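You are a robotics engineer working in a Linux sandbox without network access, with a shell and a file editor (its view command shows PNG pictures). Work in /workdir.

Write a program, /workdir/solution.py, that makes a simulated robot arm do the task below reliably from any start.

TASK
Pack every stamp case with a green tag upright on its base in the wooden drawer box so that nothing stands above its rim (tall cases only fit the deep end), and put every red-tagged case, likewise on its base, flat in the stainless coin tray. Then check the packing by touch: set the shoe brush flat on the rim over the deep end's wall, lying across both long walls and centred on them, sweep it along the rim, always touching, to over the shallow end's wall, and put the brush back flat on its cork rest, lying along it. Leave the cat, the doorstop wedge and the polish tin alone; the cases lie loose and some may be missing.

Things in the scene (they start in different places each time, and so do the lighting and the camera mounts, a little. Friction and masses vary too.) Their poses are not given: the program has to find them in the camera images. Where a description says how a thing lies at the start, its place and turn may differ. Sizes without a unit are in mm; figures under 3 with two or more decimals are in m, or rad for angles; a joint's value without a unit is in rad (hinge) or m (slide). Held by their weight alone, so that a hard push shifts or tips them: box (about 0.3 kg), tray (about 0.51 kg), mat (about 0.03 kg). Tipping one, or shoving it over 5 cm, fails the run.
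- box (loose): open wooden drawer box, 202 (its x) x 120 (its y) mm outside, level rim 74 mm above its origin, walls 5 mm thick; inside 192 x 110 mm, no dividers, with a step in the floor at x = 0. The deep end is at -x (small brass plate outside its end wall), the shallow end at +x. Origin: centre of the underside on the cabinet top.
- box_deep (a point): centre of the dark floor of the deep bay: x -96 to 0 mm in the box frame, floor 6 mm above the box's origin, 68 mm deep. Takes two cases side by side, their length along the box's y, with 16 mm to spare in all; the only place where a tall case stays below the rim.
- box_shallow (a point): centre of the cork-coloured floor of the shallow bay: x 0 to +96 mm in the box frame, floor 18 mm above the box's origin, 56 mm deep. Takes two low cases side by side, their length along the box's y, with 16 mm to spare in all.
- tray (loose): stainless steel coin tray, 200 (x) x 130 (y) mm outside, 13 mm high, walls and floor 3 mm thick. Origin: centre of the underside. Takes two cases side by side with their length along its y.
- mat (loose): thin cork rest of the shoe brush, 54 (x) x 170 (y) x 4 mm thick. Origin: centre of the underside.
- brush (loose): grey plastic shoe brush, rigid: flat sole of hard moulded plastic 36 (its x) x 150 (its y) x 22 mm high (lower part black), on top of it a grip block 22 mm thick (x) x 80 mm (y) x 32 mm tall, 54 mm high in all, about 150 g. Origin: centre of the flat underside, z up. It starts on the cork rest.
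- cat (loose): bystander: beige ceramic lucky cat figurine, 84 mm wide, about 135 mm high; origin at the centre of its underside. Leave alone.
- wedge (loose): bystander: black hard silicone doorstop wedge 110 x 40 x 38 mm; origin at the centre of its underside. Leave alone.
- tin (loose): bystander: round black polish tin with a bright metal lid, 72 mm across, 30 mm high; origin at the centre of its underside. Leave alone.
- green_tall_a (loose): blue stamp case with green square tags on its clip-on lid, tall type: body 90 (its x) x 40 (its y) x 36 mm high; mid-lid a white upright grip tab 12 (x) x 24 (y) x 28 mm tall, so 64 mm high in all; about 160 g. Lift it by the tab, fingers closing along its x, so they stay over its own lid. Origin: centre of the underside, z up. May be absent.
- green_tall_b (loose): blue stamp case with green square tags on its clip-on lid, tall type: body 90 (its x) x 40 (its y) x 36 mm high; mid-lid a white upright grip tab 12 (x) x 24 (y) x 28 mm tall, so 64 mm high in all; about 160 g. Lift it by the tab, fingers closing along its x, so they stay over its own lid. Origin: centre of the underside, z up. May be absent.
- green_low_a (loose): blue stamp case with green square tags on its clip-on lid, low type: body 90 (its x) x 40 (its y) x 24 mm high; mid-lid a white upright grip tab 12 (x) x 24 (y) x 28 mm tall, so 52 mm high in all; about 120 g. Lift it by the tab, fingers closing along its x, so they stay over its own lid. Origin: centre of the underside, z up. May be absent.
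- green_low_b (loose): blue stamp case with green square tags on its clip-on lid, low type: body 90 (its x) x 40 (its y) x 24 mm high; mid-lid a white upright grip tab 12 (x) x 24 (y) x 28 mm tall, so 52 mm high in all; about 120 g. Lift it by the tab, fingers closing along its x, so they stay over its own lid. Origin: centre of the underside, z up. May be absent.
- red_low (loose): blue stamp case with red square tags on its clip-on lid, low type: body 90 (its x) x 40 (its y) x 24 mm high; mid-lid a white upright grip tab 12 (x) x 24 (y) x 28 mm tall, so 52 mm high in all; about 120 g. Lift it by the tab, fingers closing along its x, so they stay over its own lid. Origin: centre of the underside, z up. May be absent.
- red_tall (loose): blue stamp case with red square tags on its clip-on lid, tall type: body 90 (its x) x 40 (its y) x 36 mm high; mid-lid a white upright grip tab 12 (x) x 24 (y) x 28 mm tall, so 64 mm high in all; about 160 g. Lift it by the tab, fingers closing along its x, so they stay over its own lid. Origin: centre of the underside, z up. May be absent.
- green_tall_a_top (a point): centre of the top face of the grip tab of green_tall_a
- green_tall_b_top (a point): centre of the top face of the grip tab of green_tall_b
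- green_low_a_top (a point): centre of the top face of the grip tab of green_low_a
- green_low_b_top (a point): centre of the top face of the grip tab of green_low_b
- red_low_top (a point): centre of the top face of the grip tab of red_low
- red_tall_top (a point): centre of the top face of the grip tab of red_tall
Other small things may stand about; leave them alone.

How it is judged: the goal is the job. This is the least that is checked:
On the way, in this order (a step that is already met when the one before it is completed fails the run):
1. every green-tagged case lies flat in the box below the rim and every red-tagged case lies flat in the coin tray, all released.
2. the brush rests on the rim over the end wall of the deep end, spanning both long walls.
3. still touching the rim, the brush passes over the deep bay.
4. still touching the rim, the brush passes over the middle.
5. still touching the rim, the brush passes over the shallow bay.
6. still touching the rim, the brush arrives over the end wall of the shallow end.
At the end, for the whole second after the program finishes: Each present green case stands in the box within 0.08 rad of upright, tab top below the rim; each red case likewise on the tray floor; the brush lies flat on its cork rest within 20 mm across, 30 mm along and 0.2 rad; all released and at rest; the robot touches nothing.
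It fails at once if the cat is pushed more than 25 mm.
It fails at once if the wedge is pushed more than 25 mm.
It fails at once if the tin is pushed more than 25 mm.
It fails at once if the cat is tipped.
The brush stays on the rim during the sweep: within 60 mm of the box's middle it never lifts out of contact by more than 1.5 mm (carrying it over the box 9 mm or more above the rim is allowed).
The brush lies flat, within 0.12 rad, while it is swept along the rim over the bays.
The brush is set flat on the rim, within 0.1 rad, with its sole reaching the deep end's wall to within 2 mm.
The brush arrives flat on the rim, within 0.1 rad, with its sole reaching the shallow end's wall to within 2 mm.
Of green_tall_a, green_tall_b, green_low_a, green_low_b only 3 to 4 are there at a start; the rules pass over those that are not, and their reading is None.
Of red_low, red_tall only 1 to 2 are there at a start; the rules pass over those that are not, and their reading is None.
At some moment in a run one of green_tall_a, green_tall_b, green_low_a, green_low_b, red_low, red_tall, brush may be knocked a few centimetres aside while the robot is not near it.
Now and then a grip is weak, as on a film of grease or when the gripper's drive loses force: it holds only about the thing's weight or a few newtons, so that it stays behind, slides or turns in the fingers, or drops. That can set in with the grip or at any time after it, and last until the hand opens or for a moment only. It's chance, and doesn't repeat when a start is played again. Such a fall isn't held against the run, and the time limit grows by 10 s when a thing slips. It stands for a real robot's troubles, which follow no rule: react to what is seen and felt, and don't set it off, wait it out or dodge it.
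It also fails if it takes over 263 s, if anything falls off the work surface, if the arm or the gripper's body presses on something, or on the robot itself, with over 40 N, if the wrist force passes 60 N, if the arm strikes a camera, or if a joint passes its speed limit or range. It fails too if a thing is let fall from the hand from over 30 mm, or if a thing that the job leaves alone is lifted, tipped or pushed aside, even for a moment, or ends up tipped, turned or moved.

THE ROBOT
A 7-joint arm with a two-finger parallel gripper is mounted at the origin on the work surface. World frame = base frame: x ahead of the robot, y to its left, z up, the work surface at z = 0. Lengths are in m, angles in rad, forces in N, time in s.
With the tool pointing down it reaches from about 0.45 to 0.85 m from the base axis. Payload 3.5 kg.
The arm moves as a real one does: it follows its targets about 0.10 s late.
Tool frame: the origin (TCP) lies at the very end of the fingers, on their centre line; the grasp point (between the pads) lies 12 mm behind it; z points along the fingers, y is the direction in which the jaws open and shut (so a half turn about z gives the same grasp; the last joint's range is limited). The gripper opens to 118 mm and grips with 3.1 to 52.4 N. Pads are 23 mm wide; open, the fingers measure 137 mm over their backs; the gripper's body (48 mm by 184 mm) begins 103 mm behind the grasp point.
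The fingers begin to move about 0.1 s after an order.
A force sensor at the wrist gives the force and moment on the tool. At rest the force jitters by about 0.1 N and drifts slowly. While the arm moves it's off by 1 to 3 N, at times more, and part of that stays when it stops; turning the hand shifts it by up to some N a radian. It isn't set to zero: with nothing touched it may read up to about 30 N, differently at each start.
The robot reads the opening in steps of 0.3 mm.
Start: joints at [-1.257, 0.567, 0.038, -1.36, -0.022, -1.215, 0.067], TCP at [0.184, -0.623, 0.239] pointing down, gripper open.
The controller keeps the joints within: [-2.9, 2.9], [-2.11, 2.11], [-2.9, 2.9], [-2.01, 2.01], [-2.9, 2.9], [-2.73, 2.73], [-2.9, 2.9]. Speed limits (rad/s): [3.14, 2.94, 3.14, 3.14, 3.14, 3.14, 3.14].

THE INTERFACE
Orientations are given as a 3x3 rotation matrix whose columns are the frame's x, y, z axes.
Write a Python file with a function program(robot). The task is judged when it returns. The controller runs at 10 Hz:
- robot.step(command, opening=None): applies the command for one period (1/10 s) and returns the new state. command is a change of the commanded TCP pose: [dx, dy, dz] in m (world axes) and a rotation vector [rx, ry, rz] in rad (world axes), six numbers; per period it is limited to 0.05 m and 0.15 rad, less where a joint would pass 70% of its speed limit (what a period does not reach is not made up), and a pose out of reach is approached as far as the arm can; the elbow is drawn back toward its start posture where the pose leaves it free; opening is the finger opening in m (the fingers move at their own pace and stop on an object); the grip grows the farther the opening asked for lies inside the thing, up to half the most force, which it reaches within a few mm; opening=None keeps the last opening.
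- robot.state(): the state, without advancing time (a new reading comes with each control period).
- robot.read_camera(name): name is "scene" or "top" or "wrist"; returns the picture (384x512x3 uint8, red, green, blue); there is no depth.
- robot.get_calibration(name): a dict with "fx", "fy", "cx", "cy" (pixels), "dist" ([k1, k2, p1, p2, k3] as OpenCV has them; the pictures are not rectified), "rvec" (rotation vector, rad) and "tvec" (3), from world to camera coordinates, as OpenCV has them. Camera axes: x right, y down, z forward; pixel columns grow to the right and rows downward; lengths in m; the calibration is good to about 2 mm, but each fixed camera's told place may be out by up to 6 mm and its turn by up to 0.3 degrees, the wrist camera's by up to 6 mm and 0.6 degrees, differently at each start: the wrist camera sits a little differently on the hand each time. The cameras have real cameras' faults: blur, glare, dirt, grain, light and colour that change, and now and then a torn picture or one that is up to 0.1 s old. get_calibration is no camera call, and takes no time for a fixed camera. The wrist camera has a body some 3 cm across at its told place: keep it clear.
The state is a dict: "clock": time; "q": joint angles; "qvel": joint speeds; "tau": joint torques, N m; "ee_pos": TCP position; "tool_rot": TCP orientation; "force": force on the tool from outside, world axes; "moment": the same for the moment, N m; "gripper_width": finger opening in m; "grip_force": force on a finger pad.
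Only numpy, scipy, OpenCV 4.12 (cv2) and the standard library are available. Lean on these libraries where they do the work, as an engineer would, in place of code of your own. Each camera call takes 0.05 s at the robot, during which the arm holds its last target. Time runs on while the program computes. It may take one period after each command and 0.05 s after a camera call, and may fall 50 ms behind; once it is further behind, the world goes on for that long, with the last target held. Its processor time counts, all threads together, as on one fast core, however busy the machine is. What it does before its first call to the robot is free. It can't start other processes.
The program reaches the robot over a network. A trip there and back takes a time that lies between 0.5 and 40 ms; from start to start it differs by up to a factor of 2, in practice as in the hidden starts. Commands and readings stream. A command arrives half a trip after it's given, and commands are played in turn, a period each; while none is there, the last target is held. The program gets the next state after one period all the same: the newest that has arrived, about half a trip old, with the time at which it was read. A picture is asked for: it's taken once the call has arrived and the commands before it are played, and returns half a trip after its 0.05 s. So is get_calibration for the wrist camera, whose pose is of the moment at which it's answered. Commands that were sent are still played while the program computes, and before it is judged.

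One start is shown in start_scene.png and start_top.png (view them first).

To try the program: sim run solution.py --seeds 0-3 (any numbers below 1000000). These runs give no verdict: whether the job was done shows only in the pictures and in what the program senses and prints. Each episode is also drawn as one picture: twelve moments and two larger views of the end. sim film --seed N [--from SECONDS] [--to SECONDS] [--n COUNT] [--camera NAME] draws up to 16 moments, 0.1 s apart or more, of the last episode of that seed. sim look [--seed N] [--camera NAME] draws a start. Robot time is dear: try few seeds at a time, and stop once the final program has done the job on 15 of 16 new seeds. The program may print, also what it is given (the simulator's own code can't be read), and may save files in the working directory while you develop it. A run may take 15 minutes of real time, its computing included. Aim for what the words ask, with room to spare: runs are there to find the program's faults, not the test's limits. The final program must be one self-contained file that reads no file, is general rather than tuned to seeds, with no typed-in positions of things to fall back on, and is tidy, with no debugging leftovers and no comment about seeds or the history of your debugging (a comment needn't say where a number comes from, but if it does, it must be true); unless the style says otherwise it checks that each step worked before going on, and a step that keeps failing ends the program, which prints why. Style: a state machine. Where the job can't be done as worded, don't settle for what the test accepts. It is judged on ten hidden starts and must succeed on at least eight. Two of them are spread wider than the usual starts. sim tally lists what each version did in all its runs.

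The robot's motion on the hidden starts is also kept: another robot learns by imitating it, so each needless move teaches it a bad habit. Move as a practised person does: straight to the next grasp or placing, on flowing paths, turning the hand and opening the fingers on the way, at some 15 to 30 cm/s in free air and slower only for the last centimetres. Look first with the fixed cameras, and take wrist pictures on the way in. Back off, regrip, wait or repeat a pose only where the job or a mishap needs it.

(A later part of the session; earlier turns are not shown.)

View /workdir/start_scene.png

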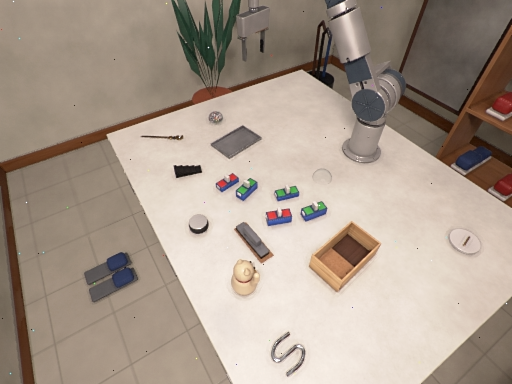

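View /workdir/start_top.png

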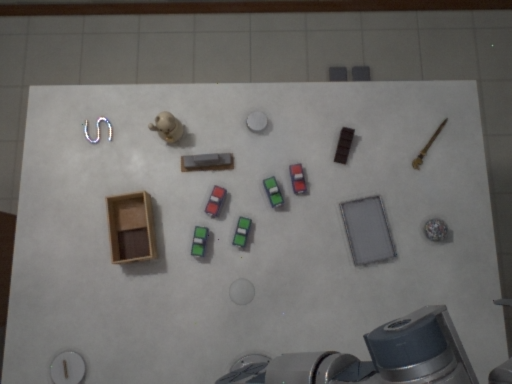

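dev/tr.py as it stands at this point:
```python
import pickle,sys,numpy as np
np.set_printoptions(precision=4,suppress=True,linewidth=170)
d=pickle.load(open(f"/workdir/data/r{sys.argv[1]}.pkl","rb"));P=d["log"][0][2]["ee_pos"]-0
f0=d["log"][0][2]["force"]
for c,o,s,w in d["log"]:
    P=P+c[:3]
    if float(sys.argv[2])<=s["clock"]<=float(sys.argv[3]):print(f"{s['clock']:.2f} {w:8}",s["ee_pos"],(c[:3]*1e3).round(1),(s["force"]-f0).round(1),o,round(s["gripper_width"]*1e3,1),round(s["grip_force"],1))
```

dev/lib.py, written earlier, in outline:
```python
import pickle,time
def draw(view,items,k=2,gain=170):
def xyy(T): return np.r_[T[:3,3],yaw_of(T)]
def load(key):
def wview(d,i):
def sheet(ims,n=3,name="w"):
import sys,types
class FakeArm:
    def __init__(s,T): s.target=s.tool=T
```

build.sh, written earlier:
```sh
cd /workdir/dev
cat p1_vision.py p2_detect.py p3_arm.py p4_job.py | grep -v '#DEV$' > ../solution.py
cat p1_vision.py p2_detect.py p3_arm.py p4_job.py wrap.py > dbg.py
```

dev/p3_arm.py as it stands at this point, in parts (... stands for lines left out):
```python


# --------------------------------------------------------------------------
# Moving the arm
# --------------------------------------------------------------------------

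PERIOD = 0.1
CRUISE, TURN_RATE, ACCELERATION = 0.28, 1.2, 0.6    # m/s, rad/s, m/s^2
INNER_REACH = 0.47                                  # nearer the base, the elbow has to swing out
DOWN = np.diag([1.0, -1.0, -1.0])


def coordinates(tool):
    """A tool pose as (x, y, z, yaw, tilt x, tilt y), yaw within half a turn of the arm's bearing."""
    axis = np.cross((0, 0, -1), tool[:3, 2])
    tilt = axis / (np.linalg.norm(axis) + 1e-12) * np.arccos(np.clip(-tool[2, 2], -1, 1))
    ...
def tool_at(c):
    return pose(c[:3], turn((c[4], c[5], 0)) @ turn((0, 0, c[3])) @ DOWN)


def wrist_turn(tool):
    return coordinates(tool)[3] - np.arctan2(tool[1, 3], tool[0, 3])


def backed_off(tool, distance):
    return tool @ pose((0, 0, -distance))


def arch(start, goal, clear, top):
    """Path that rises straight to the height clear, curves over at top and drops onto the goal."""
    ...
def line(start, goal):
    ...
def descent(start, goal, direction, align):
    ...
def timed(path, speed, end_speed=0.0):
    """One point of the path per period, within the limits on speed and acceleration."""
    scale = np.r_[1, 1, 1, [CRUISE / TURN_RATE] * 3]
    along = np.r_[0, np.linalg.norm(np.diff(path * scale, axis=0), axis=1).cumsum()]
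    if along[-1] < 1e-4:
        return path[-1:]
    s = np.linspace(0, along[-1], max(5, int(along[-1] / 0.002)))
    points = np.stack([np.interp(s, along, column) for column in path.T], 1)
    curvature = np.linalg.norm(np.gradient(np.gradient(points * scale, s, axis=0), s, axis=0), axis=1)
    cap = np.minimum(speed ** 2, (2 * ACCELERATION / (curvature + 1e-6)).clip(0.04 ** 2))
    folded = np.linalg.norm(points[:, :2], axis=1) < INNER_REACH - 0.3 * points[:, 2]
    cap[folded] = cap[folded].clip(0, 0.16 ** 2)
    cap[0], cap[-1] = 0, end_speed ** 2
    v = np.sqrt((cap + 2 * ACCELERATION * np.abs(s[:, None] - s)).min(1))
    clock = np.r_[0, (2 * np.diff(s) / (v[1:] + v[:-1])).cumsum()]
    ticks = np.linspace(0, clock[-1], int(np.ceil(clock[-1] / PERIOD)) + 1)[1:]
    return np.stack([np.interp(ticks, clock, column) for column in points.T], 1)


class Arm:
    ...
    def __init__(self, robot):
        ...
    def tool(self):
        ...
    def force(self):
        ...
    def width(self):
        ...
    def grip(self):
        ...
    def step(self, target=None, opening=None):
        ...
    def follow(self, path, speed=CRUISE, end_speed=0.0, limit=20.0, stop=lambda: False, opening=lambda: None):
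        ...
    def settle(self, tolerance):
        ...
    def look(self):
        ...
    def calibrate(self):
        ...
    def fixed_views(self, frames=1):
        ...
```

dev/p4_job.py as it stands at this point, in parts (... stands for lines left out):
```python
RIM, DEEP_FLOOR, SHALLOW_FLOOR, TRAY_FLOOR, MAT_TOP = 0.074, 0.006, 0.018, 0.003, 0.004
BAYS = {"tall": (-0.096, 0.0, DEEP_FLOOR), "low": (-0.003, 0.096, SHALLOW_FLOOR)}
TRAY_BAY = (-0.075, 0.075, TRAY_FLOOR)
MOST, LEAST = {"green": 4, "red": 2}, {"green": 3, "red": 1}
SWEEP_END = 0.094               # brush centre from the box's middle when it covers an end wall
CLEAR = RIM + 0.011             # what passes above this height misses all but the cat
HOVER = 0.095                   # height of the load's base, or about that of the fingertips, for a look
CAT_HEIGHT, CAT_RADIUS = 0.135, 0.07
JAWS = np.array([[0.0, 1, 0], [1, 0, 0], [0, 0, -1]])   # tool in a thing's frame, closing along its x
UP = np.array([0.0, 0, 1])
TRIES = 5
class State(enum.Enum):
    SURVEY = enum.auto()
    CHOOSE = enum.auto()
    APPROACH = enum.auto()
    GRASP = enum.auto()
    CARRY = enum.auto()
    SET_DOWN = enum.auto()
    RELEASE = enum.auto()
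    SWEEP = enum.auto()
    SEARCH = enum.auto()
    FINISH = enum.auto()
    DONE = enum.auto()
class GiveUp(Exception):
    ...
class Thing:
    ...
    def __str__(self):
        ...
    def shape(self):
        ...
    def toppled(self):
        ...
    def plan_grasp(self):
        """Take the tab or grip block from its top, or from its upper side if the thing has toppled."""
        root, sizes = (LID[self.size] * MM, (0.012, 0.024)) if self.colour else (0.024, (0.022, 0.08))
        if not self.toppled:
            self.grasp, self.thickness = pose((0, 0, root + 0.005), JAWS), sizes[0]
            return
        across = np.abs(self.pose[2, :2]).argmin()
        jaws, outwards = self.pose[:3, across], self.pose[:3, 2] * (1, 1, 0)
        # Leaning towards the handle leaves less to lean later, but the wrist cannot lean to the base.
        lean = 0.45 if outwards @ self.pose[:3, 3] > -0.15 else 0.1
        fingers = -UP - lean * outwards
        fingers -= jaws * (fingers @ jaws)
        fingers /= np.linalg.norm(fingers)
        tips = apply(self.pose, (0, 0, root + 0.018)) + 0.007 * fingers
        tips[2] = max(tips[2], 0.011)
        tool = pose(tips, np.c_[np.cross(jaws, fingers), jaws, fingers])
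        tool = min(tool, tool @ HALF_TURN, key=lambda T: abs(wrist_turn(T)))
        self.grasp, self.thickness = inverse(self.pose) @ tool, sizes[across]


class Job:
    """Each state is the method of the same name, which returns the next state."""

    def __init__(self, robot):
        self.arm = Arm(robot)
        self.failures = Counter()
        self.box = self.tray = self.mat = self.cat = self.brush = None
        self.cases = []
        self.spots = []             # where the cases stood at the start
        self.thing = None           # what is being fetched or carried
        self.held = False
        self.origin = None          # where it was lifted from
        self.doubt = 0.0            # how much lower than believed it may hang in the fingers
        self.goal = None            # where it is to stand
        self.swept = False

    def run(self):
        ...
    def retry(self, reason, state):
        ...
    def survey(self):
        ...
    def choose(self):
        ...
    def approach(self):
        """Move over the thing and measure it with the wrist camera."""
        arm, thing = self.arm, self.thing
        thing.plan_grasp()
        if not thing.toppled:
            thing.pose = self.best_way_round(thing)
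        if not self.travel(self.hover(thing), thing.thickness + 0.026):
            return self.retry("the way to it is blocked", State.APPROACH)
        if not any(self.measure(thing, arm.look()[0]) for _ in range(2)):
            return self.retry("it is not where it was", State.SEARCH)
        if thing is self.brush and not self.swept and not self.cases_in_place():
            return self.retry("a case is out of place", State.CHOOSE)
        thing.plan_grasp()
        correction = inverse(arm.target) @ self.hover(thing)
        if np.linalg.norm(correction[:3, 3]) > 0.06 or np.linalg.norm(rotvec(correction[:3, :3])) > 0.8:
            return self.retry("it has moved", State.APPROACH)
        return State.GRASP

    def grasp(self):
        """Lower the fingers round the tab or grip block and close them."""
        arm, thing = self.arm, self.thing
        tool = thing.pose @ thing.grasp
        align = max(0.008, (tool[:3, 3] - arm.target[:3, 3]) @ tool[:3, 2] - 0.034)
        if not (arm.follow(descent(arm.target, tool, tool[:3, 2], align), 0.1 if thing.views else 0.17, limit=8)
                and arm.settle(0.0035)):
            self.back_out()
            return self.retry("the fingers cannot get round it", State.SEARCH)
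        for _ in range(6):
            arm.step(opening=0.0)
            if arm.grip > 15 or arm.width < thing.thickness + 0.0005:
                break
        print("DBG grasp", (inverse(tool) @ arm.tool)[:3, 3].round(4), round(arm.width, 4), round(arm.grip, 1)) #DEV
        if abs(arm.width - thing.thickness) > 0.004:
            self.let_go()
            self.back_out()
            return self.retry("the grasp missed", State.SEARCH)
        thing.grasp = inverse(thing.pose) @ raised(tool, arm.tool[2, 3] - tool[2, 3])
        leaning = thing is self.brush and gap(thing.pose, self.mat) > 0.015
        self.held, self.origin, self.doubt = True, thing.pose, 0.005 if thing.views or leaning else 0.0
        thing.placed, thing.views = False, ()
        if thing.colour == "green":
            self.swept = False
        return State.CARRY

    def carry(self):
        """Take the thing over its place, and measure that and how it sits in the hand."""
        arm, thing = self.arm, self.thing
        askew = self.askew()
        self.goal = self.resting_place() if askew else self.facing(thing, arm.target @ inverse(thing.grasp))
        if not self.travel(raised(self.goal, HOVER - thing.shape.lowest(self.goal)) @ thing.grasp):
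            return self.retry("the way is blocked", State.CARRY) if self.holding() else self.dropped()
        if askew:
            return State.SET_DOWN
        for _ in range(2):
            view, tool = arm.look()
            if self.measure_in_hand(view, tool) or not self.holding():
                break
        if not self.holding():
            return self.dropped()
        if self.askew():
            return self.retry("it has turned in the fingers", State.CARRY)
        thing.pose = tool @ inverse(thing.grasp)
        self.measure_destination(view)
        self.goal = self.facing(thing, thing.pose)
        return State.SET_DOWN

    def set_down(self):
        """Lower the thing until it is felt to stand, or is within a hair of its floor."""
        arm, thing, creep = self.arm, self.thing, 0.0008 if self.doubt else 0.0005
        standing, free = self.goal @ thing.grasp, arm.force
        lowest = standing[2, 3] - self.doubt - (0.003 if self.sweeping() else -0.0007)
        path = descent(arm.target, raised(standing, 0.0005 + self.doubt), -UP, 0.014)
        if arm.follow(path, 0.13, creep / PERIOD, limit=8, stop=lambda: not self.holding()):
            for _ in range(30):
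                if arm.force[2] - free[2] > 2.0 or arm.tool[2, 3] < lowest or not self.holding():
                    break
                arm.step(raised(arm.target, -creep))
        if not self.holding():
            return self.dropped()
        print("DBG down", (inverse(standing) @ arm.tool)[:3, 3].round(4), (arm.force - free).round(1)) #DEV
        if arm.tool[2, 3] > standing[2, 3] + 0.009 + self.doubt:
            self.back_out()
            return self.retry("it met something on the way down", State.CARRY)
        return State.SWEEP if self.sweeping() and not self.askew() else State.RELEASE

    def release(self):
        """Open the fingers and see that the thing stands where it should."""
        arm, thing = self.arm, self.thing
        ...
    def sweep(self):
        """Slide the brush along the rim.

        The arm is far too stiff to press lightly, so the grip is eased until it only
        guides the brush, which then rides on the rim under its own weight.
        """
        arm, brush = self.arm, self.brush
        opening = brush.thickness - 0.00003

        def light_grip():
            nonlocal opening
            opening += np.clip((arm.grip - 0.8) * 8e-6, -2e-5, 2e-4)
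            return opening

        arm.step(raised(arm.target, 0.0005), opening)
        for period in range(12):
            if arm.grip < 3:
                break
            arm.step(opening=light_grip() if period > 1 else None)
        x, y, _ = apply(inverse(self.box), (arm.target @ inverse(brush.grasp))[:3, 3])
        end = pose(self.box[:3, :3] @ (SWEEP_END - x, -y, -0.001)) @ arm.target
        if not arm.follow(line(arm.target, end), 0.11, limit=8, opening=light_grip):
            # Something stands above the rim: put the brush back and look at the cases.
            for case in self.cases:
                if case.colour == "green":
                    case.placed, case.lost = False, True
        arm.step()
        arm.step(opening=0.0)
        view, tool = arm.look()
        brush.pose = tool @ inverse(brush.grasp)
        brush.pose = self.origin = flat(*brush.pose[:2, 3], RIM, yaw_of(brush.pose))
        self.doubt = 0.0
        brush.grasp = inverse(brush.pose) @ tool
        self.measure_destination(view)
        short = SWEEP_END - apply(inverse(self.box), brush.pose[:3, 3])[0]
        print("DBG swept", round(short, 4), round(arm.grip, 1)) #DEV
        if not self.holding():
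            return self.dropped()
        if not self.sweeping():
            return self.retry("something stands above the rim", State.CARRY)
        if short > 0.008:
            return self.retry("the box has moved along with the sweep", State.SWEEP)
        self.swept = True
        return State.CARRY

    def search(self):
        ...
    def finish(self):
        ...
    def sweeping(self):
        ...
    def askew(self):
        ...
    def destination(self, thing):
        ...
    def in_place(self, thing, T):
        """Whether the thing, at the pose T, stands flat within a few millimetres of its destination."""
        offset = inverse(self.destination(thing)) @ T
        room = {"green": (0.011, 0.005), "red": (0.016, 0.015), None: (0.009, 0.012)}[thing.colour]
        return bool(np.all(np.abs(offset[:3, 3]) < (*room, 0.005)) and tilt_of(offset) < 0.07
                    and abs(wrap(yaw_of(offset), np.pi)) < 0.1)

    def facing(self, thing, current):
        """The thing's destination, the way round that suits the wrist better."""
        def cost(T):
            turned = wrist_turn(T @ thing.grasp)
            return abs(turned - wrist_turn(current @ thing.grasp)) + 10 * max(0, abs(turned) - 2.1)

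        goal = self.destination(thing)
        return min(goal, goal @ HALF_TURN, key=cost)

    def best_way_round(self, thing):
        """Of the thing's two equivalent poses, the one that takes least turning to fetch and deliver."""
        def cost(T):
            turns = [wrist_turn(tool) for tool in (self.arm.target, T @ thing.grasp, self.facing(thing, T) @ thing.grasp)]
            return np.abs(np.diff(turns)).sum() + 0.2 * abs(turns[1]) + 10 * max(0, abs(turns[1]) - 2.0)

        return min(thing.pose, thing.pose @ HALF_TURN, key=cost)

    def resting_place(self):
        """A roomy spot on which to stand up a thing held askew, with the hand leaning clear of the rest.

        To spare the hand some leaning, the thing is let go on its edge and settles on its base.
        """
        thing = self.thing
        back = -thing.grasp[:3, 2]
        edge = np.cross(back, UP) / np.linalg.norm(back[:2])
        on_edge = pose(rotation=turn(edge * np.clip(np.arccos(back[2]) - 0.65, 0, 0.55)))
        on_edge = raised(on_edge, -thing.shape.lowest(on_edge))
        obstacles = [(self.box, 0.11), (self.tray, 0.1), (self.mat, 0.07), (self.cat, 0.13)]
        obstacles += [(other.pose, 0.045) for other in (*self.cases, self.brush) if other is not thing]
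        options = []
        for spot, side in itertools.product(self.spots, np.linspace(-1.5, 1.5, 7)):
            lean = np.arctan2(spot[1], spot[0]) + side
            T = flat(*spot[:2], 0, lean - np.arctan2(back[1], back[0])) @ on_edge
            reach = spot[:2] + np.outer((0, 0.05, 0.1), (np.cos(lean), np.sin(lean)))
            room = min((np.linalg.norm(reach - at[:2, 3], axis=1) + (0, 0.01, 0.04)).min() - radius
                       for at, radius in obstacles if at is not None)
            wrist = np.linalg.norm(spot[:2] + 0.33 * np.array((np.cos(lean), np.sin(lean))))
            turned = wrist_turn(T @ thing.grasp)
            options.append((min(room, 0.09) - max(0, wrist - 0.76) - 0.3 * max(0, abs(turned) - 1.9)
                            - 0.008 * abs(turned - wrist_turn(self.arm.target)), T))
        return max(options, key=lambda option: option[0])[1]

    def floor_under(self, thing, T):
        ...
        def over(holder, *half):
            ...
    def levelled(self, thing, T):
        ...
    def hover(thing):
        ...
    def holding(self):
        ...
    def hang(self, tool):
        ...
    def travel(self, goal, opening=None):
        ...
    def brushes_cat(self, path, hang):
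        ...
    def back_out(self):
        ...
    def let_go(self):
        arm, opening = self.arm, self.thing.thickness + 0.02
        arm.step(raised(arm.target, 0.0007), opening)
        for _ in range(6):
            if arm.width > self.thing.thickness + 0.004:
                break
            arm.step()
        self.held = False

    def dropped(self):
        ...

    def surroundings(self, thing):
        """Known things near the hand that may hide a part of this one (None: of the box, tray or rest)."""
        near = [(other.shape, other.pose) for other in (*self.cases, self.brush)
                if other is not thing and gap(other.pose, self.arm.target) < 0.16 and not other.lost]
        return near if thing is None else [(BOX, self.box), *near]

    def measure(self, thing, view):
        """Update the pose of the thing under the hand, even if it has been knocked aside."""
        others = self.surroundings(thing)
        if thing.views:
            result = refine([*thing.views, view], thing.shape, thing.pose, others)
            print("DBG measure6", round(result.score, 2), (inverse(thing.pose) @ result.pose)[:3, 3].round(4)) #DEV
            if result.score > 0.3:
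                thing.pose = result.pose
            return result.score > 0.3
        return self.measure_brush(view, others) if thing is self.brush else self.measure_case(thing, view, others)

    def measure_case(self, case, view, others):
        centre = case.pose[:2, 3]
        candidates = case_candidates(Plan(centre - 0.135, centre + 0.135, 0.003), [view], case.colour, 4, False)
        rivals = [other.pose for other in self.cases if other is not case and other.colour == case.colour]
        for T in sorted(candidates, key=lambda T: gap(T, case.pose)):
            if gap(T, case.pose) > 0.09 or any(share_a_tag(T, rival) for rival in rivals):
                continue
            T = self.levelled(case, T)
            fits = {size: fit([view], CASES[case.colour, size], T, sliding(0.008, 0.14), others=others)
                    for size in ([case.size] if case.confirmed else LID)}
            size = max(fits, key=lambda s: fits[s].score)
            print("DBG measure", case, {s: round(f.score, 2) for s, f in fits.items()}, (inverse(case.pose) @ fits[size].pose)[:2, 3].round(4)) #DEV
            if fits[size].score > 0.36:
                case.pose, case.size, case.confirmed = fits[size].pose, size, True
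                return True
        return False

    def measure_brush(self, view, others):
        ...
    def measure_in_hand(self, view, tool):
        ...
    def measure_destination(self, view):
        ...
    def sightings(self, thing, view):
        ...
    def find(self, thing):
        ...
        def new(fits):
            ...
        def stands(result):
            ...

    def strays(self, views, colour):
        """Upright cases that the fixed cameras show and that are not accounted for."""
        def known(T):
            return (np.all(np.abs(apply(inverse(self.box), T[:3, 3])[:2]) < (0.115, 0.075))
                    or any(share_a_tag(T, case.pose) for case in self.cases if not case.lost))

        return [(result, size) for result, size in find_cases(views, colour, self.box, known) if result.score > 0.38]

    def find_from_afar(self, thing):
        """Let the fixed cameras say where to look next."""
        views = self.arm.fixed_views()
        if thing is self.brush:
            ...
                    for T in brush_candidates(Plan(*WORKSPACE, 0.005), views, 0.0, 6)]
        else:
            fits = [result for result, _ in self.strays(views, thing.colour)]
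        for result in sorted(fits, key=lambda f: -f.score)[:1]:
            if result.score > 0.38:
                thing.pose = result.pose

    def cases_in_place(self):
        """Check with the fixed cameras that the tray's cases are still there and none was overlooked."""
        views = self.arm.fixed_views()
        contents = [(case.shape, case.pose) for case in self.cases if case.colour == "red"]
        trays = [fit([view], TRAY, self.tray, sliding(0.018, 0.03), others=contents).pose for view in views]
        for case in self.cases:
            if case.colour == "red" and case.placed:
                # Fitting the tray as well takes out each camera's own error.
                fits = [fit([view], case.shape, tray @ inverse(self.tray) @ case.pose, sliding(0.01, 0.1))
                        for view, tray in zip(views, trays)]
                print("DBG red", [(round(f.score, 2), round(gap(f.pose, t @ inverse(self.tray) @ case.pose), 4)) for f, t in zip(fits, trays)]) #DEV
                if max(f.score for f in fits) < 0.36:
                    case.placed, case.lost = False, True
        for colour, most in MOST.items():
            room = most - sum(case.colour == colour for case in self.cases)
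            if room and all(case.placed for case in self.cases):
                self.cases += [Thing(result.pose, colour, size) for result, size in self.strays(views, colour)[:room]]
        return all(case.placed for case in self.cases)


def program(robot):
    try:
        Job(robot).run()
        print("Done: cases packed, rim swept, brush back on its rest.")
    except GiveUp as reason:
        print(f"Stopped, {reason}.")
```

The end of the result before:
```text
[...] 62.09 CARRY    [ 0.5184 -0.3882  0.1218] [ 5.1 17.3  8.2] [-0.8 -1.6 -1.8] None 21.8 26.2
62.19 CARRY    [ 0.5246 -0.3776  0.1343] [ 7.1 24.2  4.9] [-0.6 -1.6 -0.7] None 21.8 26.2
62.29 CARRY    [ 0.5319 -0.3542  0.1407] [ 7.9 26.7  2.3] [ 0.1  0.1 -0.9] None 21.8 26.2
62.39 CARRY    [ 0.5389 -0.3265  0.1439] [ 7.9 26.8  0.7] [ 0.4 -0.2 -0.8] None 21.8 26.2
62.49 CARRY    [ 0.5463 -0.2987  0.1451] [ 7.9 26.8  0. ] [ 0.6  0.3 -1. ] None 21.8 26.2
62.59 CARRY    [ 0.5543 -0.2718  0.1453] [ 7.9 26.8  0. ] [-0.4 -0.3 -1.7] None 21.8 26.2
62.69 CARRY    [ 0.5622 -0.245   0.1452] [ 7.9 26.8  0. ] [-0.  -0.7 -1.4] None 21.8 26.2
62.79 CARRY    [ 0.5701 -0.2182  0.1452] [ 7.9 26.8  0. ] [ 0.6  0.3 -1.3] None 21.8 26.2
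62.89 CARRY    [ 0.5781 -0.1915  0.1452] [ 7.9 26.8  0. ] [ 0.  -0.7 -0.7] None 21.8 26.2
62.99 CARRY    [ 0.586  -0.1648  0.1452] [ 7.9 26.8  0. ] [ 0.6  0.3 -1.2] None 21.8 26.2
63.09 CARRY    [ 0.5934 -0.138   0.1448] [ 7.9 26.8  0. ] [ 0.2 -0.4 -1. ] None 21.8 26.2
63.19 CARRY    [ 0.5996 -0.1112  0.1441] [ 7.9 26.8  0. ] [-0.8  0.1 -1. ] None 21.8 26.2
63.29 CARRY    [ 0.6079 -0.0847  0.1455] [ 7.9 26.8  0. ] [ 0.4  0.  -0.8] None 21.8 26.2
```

```bash
cd /workdir/dev; python3 - <<'E'
s=open("p3_arm.py").read()
s=s.replace("0.28, 1.2, 0.6 ","0.29, 1.4, 0.6 ").replace("np.linalg.norm(np.diff(path * scale, axis=0), axis=1).cumsum()","np.maximum(*(np.linalg.norm(part, axis=1) for part in np.hsplit(np.diff(path * scale, axis=0), 2))).cumsum()")
s=s.replace('''    along = np.r_[0, np.maximum(*(np.linalg.norm(part, axis=1) for part in np.hsplit(np.diff(path * scale, axis=0), 2))).cumsum()]
''','''    shift, swing = (np.linalg.norm(part, axis=1) for part in np.hsplit(np.diff(path * scale, axis=0), 2))
    along = np.r_[0, np.maximum(shift, swing).cumsum()]
''')
open("p3_arm.py","w").write(s)

s=open("p4_job.py").read()
a=s.index("    def set_down(");b=s.index("        if not self.holding():\n            return self.dropped()\n        print(\"DBG down")
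s=s[:a]+'''    def set_down(self):
        """Lower the thing until it is felt to stand.

        The arm is very stiff, so for the last centimetre the grip is eased to some 5 N:
        the thing then slides in the fingers rather than being pressed hard on its floor.
        """
        arm, thing, creep = self.arm, self.thing, 0.0009
        standing, free = self.goal @ thing.grasp, arm.force
        path = descent(arm.target, raised(standing, 0.0003 + self.doubt), -UP, 0.014)

        def eased():
            return thing.thickness - 0.00015 if arm.target[2, 3] < standing[2, 3] + 0.013 + self.doubt else None

        if arm.follow(path, 0.14, creep / PERIOD, limit=8, stop=lambda: not self.holding(), opening=eased):
            while arm.force[2] - free[2] < 2.0 and arm.target[2, 3] > standing[2, 3] - 0.004 - self.doubt:
                arm.step(raised(arm.target, -creep))
'''+s[b:]
s=s.replace('''            self.back_out()
            return self.retry("it met something''','''            arm.step(opening=0.0)
            self.back_out()
            return self.retry("it met something''')
s=s.replace("opening = brush.thickness - 0.00003","opening = brush.thickness + 0.00001").replace("(arm.grip - 0.8) * 8e-6","(arm.grip - 0.3) * 1.5e-5").replace("            if arm.grip < 3:\n","            if arm.grip < 1.5:\n").replace("arm.step(raised(arm.target, 0.0005), opening)","arm.step(raised(arm.target, 0.001), opening)")
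s=s.replace("raised(arm.target, 0.0007), opening","raised(arm.target, 0.001), opening")
a=s.index("    def facing(");b=s.index("    def resting_place(")
s=s[:a]+'''    def facing(self, thing, current):
        """The thing's destination, the way round that takes less turning from its current pose."""
        goal = self.destination(thing)
        return min(goal, goal @ HALF_TURN, key=lambda T: turning(current @ thing.grasp, T @ thing.grasp))

    def best_way_round(self, thing):
        """Of the thing's two equivalent poses, the one that takes less turning to fetch and deliver."""
        def cost(T):
            tool = T @ thing.grasp
            return turning(self.arm.target, tool) + turning(tool, self.facing(thing, T) @ thing.grasp)

        return min(thing.pose, thing.pose @ HALF_TURN, key=cost)

'''+s[b:]
a=s.index("    def cases_in_place(");b=s.index("\n\ndef program(")
s=s[:a]+'''    def cases_in_place(self):
        """Check with the fixed cameras that no case has been overlooked, or knocked from its place."""
        views = self.arm.fixed_views()
        for colour, most in MOST.items():
            for result, size in self.strays(views, colour):
                same = [case for case in self.cases if case.colour == colour]
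                nearest = min(same, key=lambda case: gap(case.pose, result.pose), default=None)
                if nearest and gap(nearest.pose, result.pose) < 0.12 and all(
                        fit([view], nearest.shape, nearest.pose, sliding(0.015, 0.1)).score < 0.4 for view in views):
                    nearest.pose, nearest.placed = result.pose, False
                elif len(same) < most:
                    self.cases.append(Thing(result.pose, colour, size))
        return all(case.placed for case in self.cases)
'''+s[b:]
s=s.replace("if result.score > 0.38]","if result.score > 0.42]")
s=s.replace('''        if not any(self.measure(thing, arm.look()[0]) for _ in range(2)):''','''        if not any(self.measure(thing, arm.look()[0], last) for last in (False, True)):''')
s=s.replace('''    def measure(self, thing, view):
''','''    def measure(self, thing, view, last):
''').replace('''        return self.measure_brush(view, others) if thing is self.brush else self.measure_case(thing, view, others)

    def measure_case(self, case, view, others):
''','''        return self.measure_brush(view, others) if thing is self.brush else self.measure_case(view, others, last)

    def measure_case(self, view, others, last):
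        """Also tells tall from low. A close call asks for another picture, unless this is the last."""
        case = self.thing
''')
s=s.replace('''            size = max(fits, key=lambda s: fits[s].score)
            print("DBG measure"''','''            # A tall case taken for a low one would be struck by the fingers, so doubt counts for tall.
            lead = np.inf if case.confirmed else fits["tall"].score + 0.035 - fits["low"].score
            size = case.size if case.confirmed else "tall" if lead > 0 else "low"
            print("DBG measure"''')
s=s.replace('''            if fits[size].score > 0.36:
''','''            if fits[size].score > 0.36:
                if abs(lead) < 0.05 and not last:
                    return False
''')
s=s.replace('''        if thing is self.brush and not self.swept and not self.cases_in_place():
            return self.retry("a case is out of place", State.CHOOSE)
''','''        if self.sweeping() and not self.checked:
            self.checked = self.cases_in_place()
            if not self.checked:
                return self.retry("a case is out of place", State.CHOOSE)
''').replace("        self.swept = False\n\n    def run","        self.checked = False        # the fixed cameras have seen no case left out\n        self.swept = False\n\n    def run")
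s=s.replace('''np.linalg.norm(correction[:3, 3]) > 0.06''','''np.linalg.norm(correction[:3, 3]) > 0.05''')
s=s.replace('''        self.back_out()
        self.thing = None
''','''        self.back_out()
        if self.measure(self.brush, self.arm.look()[0], True) and not self.in_place(self.brush, self.brush.pose):
            self.brush.placed = False
            return self.retry("it is not on its rest", State.CHOOSE)
        self.thing = None
''')
open("p4_job.py","w").write(s)
s=open("p3_arm.py").read()
s=s.replace('''def backed_off(''','''def turning(start, goal):
    """The hand's turn between two poses, plus a charge for coming near the last joint's limits."""
    twist = abs(wrist_turn(goal))
    return abs(coordinates(goal)[3] - coordinates(start)[3]) + 0.15 * twist + 10 * max(0, twist - 2.1)


def backed_off(''')
open("p3_arm.py","w").write(s)
E
cat > inject.py <<'E'


def INJECT(r, job):
    import random
    st = dict(t=None, n=0, done=set(), open=0)
    def hook(o):
        if st["open"]:
            st["open"] -= 1
            return job.thing.thickness + 0.006 if st["open"] else 0.0
        if r.where == "CARRY" and job.held and (id(job.thing), job.swept) not in st["done"] and not job.askew():
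            d = gap(job.arm.tool, job.origin); D = gap(job.goal, job.origin)
            if st["t"] is None: st["t"] = random.uniform(0.1, 0.98)
            if d > st["t"] * D and D > 0.1:
                st["done"].add((id(job.thing), job.swept)); f = st["t"]; st["t"] = None
                if random.random() < 0.6:
                    print("INJECT drop", round(f, 2), job.arm.tool[:3, 3].round(3)); st["open"] = 2
                    return job.thing.thickness + 0.006
        return o
    r.hook = hook
E
echo 'cat dbg.py inject.py > inj.py' >> build.sh; sh build.sh; cd ..; sim run dev/inj.py --seeds 7-8 > logs/b.txt; grep -vE "DBG (grasp|cal|hand|box|tray|mat)" logs/b.txt | cut -c1-250
```

```text
seed 7: stopped at 14.03 s: the force at the wrist passed 60 N (14.03 s, 3.1 s of it while the program computed)
  peaks (forces smoothed over 0.04 s; joint_speed as a share of its limit): {'wrist_N': 61.63, 'joint_speed': 0.7}
  printed:
    DBG survey [0.56, 0.55, 0.42, 0.8] [('tall', 0.59), ('tall', 0.58), ('low', 0.56), ('tall', 0.55)]
    DBG measure tall red case {'low': 0.57, 'tall': 0.71} [0.0043 0.0011]
    INJECT drop 0.24 [0.471 0.053 0.159]
    7.1 s, tall red case: it fell from the fingers
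    DBG find [[254. 278.]
     [308. 259.]] [(0.34, 73, array([0.418, 0.133, 0.001]), 0.13), (0.34, 73, array([0.418, 0.133, 0.001]), 0.13)]
    DBG find2 [(0.59, 90, array([0.432, 0.147, 0.018]), array([0.02, 1.  , 0.03])), (0.59, 90, array([0.432, 0.147, 0.018]), array([0.02, 1.  , 0.03])), (0.35, 176, array([0.406, 0.123, 0.019]), array([-0.01,  1.  , -0.02]))]
    DBG measure6 0.6 [-0.0011  0.0001 -0.0002]
    KEY 4477
seed 8: ran (70.64 s, 0.78 s of it while the program computed)
  peaks (forces smoothed over 0.04 s; joint_speed as a share of its limit): {'wrist_N': 16.26, 'joint_speed': 0.47}
  printed:
    DBG survey [0.52, 0.52, 0.4, 0.91] [('low', 0.59), ('tall', 0.57), ('tall', 0.55), ('low', 0.49), ('tall', 0.57), ('low', 0.53)]
    DBG measure tall green case {'low': 0.56, 'tall': 0.67} [ 0.0018 -0.0024]
    INJECT drop 0.9 [0.34  0.319 0.159]
    8.6 s, tall green case: it fell from the fingers
    DBG find [[215. 206.]] [(0.62, 66, array([0.294, 0.371, 0.006]), 0.02), (0.62, 66, array([0.294, 0.371, 0.006]), 0.02)]
    DBG measure tall green case {'tall': 0.62} [0.0009 0.0001]
    DBG down [ 0.0001  0.0002 -0.    ] [ 0.2 -0.9  5.4]
    DBG release 0.53 [ 0.0002  0.0003 -0.0004] [ 0.006 -0.     0.002]
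    DBG measure tall red case {'low': 0.56, 'tall': 0.66} [-0.0018 -0.003 ]
    DBG down [0.0001 0.0005 0.0002] [-1.6  2.4 13.3]
    DBG release 0.54 [ 0.0005 -0.0001 -0.0006] [-0.    -0.002 -0.   ]
    DBG measure low green case {'low': 0.67, 'tall': 0.46} [ 0.0021 -0.0029]
    DBG down [-0.0001  0.0003  0.0001] [-0.1  0.9  8.8]
    DBG release 0.57 [ 0.0007 -0.     -0.0007] [ 0.002  0.    -0.002]
    DBG measure low red case {'low': 0.67, 'tall': 0.51} [-0.0017 -0.0023]
    DBG down [0.0002 0.0011 0.0002] [ 0.5  1.1 11.5]
    DBG release 0.54 [ 0.0009  0.0004 -0.0004] [ 0.002 -0.003  0.002]
    DBG measure tall green case {'low': 0.49, 'tall': 0.59} [-0.0011 -0.0005]
    DBG down [-0.0003 -0.0006 -0.0001] [-0.7 -0.8  7.5]
    DBG release 0.54 [-0.0005  0.0013 -0.0003] [ 0.031 -0.    -0.004]
    DBG measure low green case {'low': 0.68, 'tall': 0.47} [ 0.0007 -0.0021]
    48.6 s, low green case: it stayed behind
    DBG measure low green case {'low': 0.69} [ 0.0042 -0.0025]
    DBG down [0.0004 0.0001 0.0003] [-1.5 -0.1 12.2]
    DBG release 0.55 [-0.     -0.     -0.0007] [-0.001  0.004 -0.002]
    DBG brush [(0.56, 0.008), (0.56, 0.008), (0.29, 0.047)] 0.02
    DBG down [-0.001  -0.0002  0.0001] [-0.5 -1.7  9.8]
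    DBG swept 0.0001 26.2
    DBG down [-0.0003  0.      0.0001] [-2.8  0.5  9. ]
    DBG release 0.49 [-0.0005 -0.0007 -0.0002] [ 0.005  0.005 -0.001]
    DBG brush [(0.58, 0.001), (0.58, 0.001), (0.19, 0.022)] 0.04
    Done
    KEY 0423
seed 7 drawn, picture: /workdir/pics/film_24_7.png
seed 8 drawn, picture: /workdir/pics/film_24_8.png
2 run
```

View /workdir/pics/film_24_7.png

```bash
cd /workdir/dev; python3 tr.py 4477 11 15; python3 - <<'E'
from lib import *
d=load("4477")
for c,o,s,w in d["log"][-30::2]:print(s["q"].round(2),s["tool_rot"][:,2].round(2))
E
```

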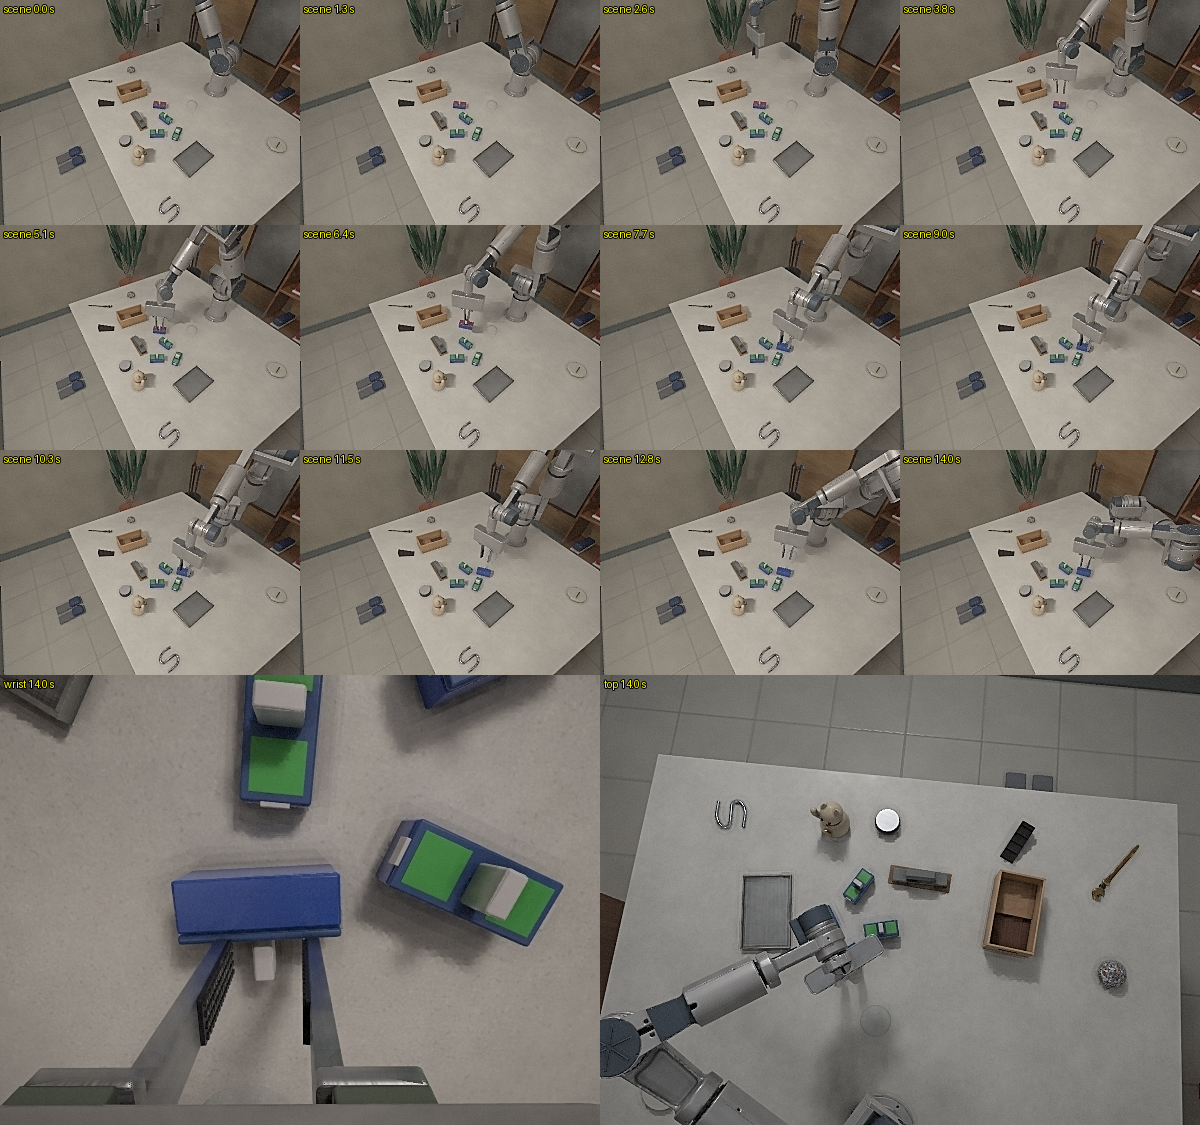

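```text
11.07 SEARCH   [0.4285 0.1331 0.1482] [-3.8 -3.  -5.9] [-1.3 -0.1  0. ] None 45.0 0.0
11.17 SEARCH   [0.4239 0.1285 0.1436] [-0.4 -0.3 -2.6] [-1.7 -0.2  0.2] None 45.0 0.0
11.27 SEARCH   [0.4221 0.1279 0.1394] [0. 0. 0.] [-1.3 -0.   0.2] None 45.0 0.0
11.99 APPROACH [0.4206 0.1293 0.1359] [1.1 0.  0. ] [-0.8  0.2 -0. ] 0.038 45.0 0.0
12.09 APPROACH [0.4213 0.1294 0.1358] [ 2.6 -0.2  0. ] [-1.1  0.2  0.2] 0.038 40.0 0.0
12.19 APPROACH [0.4233 0.1286 0.1354] [ 1.9 -1.2  0. ] [-0.8  0.   0.4] 0.038 38.3 0.0
12.29 APPROACH [0.4245 0.1301 0.1342] [-2.4 -3.2  0. ] [-0.5  0.3 -0.6] 0.038 38.0 0.0
12.39 APPROACH [0.4233 0.1277 0.1351] [-8.4 -5.  -1. ] [-0.6  0.6  0.3] 0.038 38.0 0.0
12.49 APPROACH [0.4166 0.1225 0.1348] [-11.1  -5.3  -4.4] [-1.9  0.3  0.6] 0.038 38.0 0.0
12.59 APPROACH [0.4088 0.1162 0.131 ] [-11.1  -4.7  -9.1] [-0.8 -0.2 -0.3] 0.038 38.0 0.0
12.69 APPROACH [0.3967 0.1115 0.1229] [ -6.   -2.4 -11.7] [-1.7  0.3  0.5] 0.038 38.0 0.0
12.79 APPROACH [0.3886 0.1074 0.1128] [-1.3 -0.5 -8. ] [-2.  -0.1  0.2] 0.038 38.0 0.0
12.89 APPROACH [0.3869 0.1037 0.1033] [-0.1 -0.  -2.8] [-1.9  0.3 -0. ] 0.038 38.0 0.0
12.99 APPROACH [0.3868 0.1026 0.0978] [0. 0. 0.] [-1.4  0.2 -0.5] 0.038 38.0 0.0
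13.18 GRASP    [0.3862 0.1065 0.0982] [ 0.3  0.1 -2.6] [-1.2 -0.4 -0.4] None 38.0 0.0
13.28 GRASP    [0.3869 0.1099 0.0994] [ 0.6  0.5 -7.4] [-1.1 -0.3  0.3] None 38.0 0.0
13.38 GRASP    [0.3878 0.1115 0.0952] [ 0.5  0.9 -9.2] [-1.4 -0.7  0.5] None 38.0 0.0
13.47 GRASP    [0.3892 0.1105 0.0856] [ 0.4  1.  -9.2] [-1. -0. -0.] None 38.0 0.0
13.57 GRASP    [0.3912 0.11   0.0743] [ 0.5  0.9 -9.2] [-1.3  0.  -0.4] None 38.0 0.0
13.68 GRASP    [0.3938 0.1119 0.0654] [ 0.7  0.7 -9.2] [-1.3 -0.5 -0.4] None 38.0 0.0
13.78 GRASP    [0.3972 0.1137 0.059 ] [ 1.   0.3 -9.2] [-1.2 -0.  -0. ] None 38.0 0.0
13.88 GRASP    [0.3997 0.1149 0.0519] [ 1.   0.2 -9.2] [-1.6  0.3 -0. ] None 38.0 0.0
13.97 GRASP    [0.4005 0.1161 0.0415] [ 1.   0.2 -9.2] [-1.1  0.2 -0.3] None 38.0 0.0
[ 0.64  0.54 -0.26 -1.83  0.19 -0.79  0.01] [ 0.  0. -1.]
[ 0.63  0.51 -0.26 -1.82  0.17 -0.83  0.01] [-0.  0. -1.]
[ 0.62  0.46 -0.27 -1.84  0.16 -0.85 -0.01] [ 0.01  0.   -1.  ]
[ 0.61  0.42 -0.3  -1.93  0.16 -0.82 -0.05] [ 0.  0. -1.]
[ 0.62  0.41 -0.33 -1.98  0.19 -0.78 -0.09] [ 0.01  0.   -1.  ]
[ 0.63  0.43 -0.34 -1.99  0.2  -0.76 -0.1 ] [ 0.  0. -1.]
[ 0.63  0.43 -0.34 -1.99  0.2  -0.75 -0.16] [ 0.01  0.   -1.  ]
[ 0.66  0.43 -0.4  -2.    0.27 -0.72 -0.37] [ 0.03  0.03 -1.  ]
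[ 0.85  0.52 -0.7  -2.    0.55 -0.73 -0.79] [ 0.06  0.04 -1.  ]
[ 0.99  0.75 -1.03 -2.01  0.92 -0.88 -1.22] [ 0.05  0.05 -1.  ]
[ 1.02  0.92 -1.2  -2.01  1.12 -1.01 -1.41] [ 0.05  0.03 -1.  ]
[ 1.02  0.94 -1.22 -2.01  1.16 -1.05 -1.45] [ 0.05  0.06 -1.  ]
[ 1.02  1.15 -1.39 -2.01  1.33 -1.25 -1.59] [ 0.06  0.05 -1.  ]
[ 1.02  1.29 -1.46 -2.01  1.42 -1.33 -1.64] [ 0.06  0.02 -1.  ]
[ 1.02  1.33 -1.45 -2.01  1.47 -1.34 -1.65] [ 0.07  0.02 -1.  ]
```

```bash
cd /workdir/dev; python3 - <<'E'
s=open("p3_arm.py").read()
s=s.replace('''def backed_off(''','''def reachable(tool):
    """The tool pose, leant outwards about the fingertips if the wrist would be too near the base."""
    wrist = backed_off(tool, WRIST_LENGTH)[:2, 3]
    lean = max(0.0, WRIST_NEAREST - np.linalg.norm(wrist)) / WRIST_LENGTH
    axis = np.array([-wrist[1], wrist[0], 0]) / np.linalg.norm(wrist)
    return pose(tool[:3, 3] + (0, 0, 0.015 * lean), turn(lean * axis) @ tool[:3, :3])


def backed_off(''')
s=s.replace("DOWN = np.diag","WRIST_LENGTH, WRIST_NEAREST = 0.44, 0.42            # from the fingertips, and to the base's axis\nDOWN = np.diag")
open("p3_arm.py","w").write(s)
s=open("p4_job.py").read()
a=s.index("        if not self.toppled:\n            self.grasp");b=s.index("class Job:")
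s=s[:a]+'''        across, tool = 0, self.pose @ pose((0, 0, root + 0.005), JAWS)
        if self.toppled:
            across = np.abs(self.pose[2, :2]).argmin()
            jaws, outwards = self.pose[:3, across], self.pose[:3, 2] * (1, 1, 0)
            # Leaning towards the handle leaves less to lean later, as far as the wrist has room.
            inwards = max(-outwards @ self.pose[:3, 3], 1e-3) / np.linalg.norm(self.pose[:2, 3])
            room = np.linalg.norm(self.pose[:2, 3]) - INNER_REACH - 0.05 * inwards
            fingers = -UP - np.clip(room / WRIST_LENGTH / inwards, 0, 0.45) * outwards
            fingers -= jaws * (fingers @ jaws)
            fingers /= np.linalg.norm(fingers)
            tips = apply(self.pose, (0, 0, root + 0.02)) + 0.007 * fingers
            tips[2] = max(tips[2], 0.011)
            tool = pose(tips, np.c_[np.cross(jaws, fingers), jaws, fingers])
            tool = min(tool, tool @ HALF_TURN, key=lambda T: abs(wrist_turn(T)))
        self.grasp, self.thickness = inverse(self.pose) @ reachable(tool), sizes[across]

    def seat(self, tool):
        """Note the grasp made at this tool pose; the pads have turned the thing square to them."""
        self.grasp = inverse(self.pose) @ tool
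        jaws = self.grasp[:3, 1]
        self.grasp[:3, :3] = turn(np.cross(jaws, jaws.round())) @ self.grasp[:3, :3]


'''+s[b:]
s=s.replace("            thing.pose = self.best_way_round(thing)\n","            thing.pose = self.best_way_round(thing)\n            thing.plan_grasp()\n")
a=s.index("        align = max(0.008,");b=s.index("            self.back_out()\n            return self.retry(\"the fingers cannot")
s=s[:a]+'''        align = max(0.008, (tool[:3, 3] - arm.target[:3, 3]) @ tool[:3, 2] - 0.034)
        # A thing that lies anyhow is less well known, so the last stretch to it is felt out slowly.
        stages = [(backed_off(tool, 0.032), 0.1), (tool, 0.016)] if thing.views else [(tool, 0.17)]
        if not all(arm.follow(descent(arm.target, end, tool[:3, 2], align), speed, limit=6 if thing.views else 8)
                   and arm.settle(0.0035) for end, speed in stages):
'''+s[b:]
s=s.replace("thing.grasp = inverse(thing.pose) @ raised(tool, arm.tool[2, 3] - tool[2, 3])","thing.seat(raised(tool, arm.tool[2, 3] - tool[2, 3]))")
s=s.replace("leaning = thing is self.brush and gap(thing.pose, self.mat) > 0.015","leaning = -tool[2, 2] < np.cos(0.05) or thing is self.brush and gap(thing.pose, self.mat) > 0.015")
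open("p4_job.py","w").write(s)
s=open("inject.py").read().replace("    st = dict(","    random.seed(int(abs(r.state()['force'][0]) * 1e4))\n    st = dict(")
open("inject.py","w").write(s)
E
sh build.sh; cd ..; sim run dev/inj.py --seeds 7,9,10 > logs/b.txt; grep -vE "DBG (grasp|cal|hand|box|tray|mat|down|release)" logs/b.txt | cut -c1-250
```

```text
seed 7: stopped at 46.43 s: the force at the wrist passed 60 N (46.43 s, 5.65 s of it while the program computed)
  peaks (forces smoothed over 0.04 s; joint_speed as a share of its limit): {'wrist_N': 65.61, 'joint_speed': 0.61}
  printed:
    DBG survey [0.56, 0.55, 0.42, 0.8] [('tall', 0.59), ('tall', 0.58), ('low', 0.56), ('tall', 0.55)]
    DBG measure tall red case {'low': 0.57, 'tall': 0.71} [0.0043 0.0011]
    INJECT drop 0.51 [0.475 0.168 0.159]
    7.5 s, tall red case: it fell from the fingers
    DBG find [[305. 220.]] [(0.7, 90, array([ 0.463,  0.242, -0.   ]), 0.01), (0.7, 90, array([ 0.463,  0.242, -0.001]), 0.01)]
    DBG measure tall red case {'tall': 0.69} [-0.0006 -0.001 ]
    DBG measure low green case {'low': 0.66, 'tall': 0.47} [-0.002   0.0075]
    DBG measure tall green case {'low': 0.55, 'tall': 0.67} [0.0024 0.0029]
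    INJECT drop 0.62 [ 0.505 -0.188  0.16 ]
    26.7 s, tall green case: it fell from the fingers
    DBG find [[270. 206.]] []
    DBG find2 [(0.35, 165, array([ 0.504, -0.326,  0.039]), array([-0.79,  0.02,  0.61])), (0.35, 165, array([ 0.504, -0.326,  0.039]), array([-0.79,  0.02,  0.61])), (0.35, 165, array([ 0.504, -0.326,  0.039]), array([-0.79,  0.02,  0.61]))]
    DBG measure6 0.3 [0.0017 0.0008 0.0012]
    33.0 s, tall green case: the fingers cannot get round it
    DBG find [[231. 212.]
     [203.  88.]] [(0.63, 80, array([ 0.606, -0.314,  0.007]), 0.03), (0.63, 80, array([ 0.606, -0.313,  0.006]), 0.03)]
    DBG find2 [(0.6, 145, array([ 0.606, -0.314,  0.005]), array([-0.01,  0.01,  1.  ])), (0.6, 145, array([ 0.606, -0.314,  0.005]), array([-0.01,  0.02,  1.  ])), (0.6, 145, array([ 0.606, -0.314,  0.005]), array([-0.01,  0.02,  1.  ]))]
    DBG measure6 0.61 [0.0005 0.     0.0008]
    45.5 s, tall green case: it met something on the way down
    KEY 4477
seed 9: ran (64.83 s, 1.33 s of it while the program computed)
  peaks (forces smoothed over 0.04 s; joint_speed as a share of its limit): {'wrist_N': 10.69, 'joint_speed': 0.46}
  printed:
    DBG survey [0.51, 0.45, 0.41, 0.61] [('tall', 0.58), ('low', 0.58), ('tall', 0.57), ('low', 0.56), ('low', 0.54), ('tall', 0.51)]
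    DBG measure tall green case {'low': 0.5, 'tall': 0.58} [ 0.0056 -0.0025]
    DBG measure low green case {'low': 0.66, 'tall': 0.47} [-0.0006 -0.007 ]
    DBG measure tall green case {'low': 0.5, 'tall': 0.59} [ 0.0039 -0.0018]
    DBG measure low red case {'low': 0.68, 'tall': 0.49} [ 0.0033 -0.006 ]
    DBG measure low green case {'low': 0.58, 'tall': 0.43} [0.004  0.0038]
    INJECT drop 0.25 [0.487 0.003 0.147]
    34.7 s, low green case: it fell from the fingers
    DBG find [[197. 208.]] [(0.58, 91, array([ 0.486, -0.09 , -0.001]), 0.02), (0.58, 91, array([ 0.486, -0.09 , -0.001]), 0.02)]
    DBG measure low green case {'low': 0.61} [0.0001 0.0005]
    DBG measure tall red case {'low': 0.52, 'tall': 0.61} [0.0058 0.0025]
    INJECT drop 0.7 [0.554 0.255 0.158]
    47.0 s, tall red case: it fell from the fingers
    DBG find [[246. 198.]] [(0.55, 93, array([0.573, 0.353, 0.002]), 0.01), (0.55, 93, array([0.573, 0.353, 0.002]), 0.01)]
    DBG brush [(0.02, 0.015), (0.33, 0.086), (0.04, 0.156)] 0.16
    50.2 s, brush: it has moved
    DBG brush [(0.34, 0.008), (0.19, 0.007), (0.11, 0.18)] 0.06
    DBG swept -0.0007 26.2
    DBG brush [(0.54, 0.002), (0.54, 0.002), (0.04, 0.176)] 0.09
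    Done
    KEY 9459
seed 10: ran (24.47 s, 5.12 s of it while the program computed)
  peaks (forces smoothed over 0.04 s; joint_speed as a share of its limit): {'wrist_N': 2.62, 'joint_speed': 0.5}
  printed:
    DBG survey [0.54, 0.52, 0.43, 0.64] [('low', 0.57), ('tall', 0.55), ('low', 0.54), ('tall', 0.55)]
    DBG measure low green case {'low': 0.67, 'tall': 0.49} [-0.0008  0.0033]
    INJECT drop 0.65 [0.537 0.166 0.149]
    7.6 s, low green case: it fell from the fingers
    DBG find [[398. 224.]] [(0.31, 94, array([0.515, 0.138, 0.023]), 0.3), (0.31, 94, array([0.515, 0.138, 0.023]), 0.3)]
    DBG find2 [(0.4, 96, array([0.527, 0.136, 0.037]), array([ 0.32,  0.84, -0.43])), (0.31, 132, array([0.515, 0.145, 0.034]), array([-0.21,  0.98, -0.07])), (0.31, 79, array([0.519, 0.146, 0.065]), array([-0.95,  0.03, -0.3 ]))]
    DBG measure6 0.44 [-0.0005 -0.0018  0.0026]
    18.0 s, low green case: the grasp missed
    DBG find [[240. 213.]] []
    DBG find2 [(0.33, 67, array([0.527, 0.14 , 0.039]), array([ 0.32,  0.64, -0.7 ])), (0.33, 60, array([0.512, 0.129, 0.079]), array([-0.14,  0.62, -0.77])), (0.33, 60, array([0.512, 0.129, 0.079]), array([-0.14,  0.62, -0.77]))]
    GIVEUP the low green case lies upside down
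    KEY 1093
seed 7 drawn, picture: /workdir/pics/film_27_7.png
seed 9 drawn, picture: /workdir/pics/film_27_9.png
seed 10 drawn, picture: /workdir/pics/film_27_10.png
3 run
```

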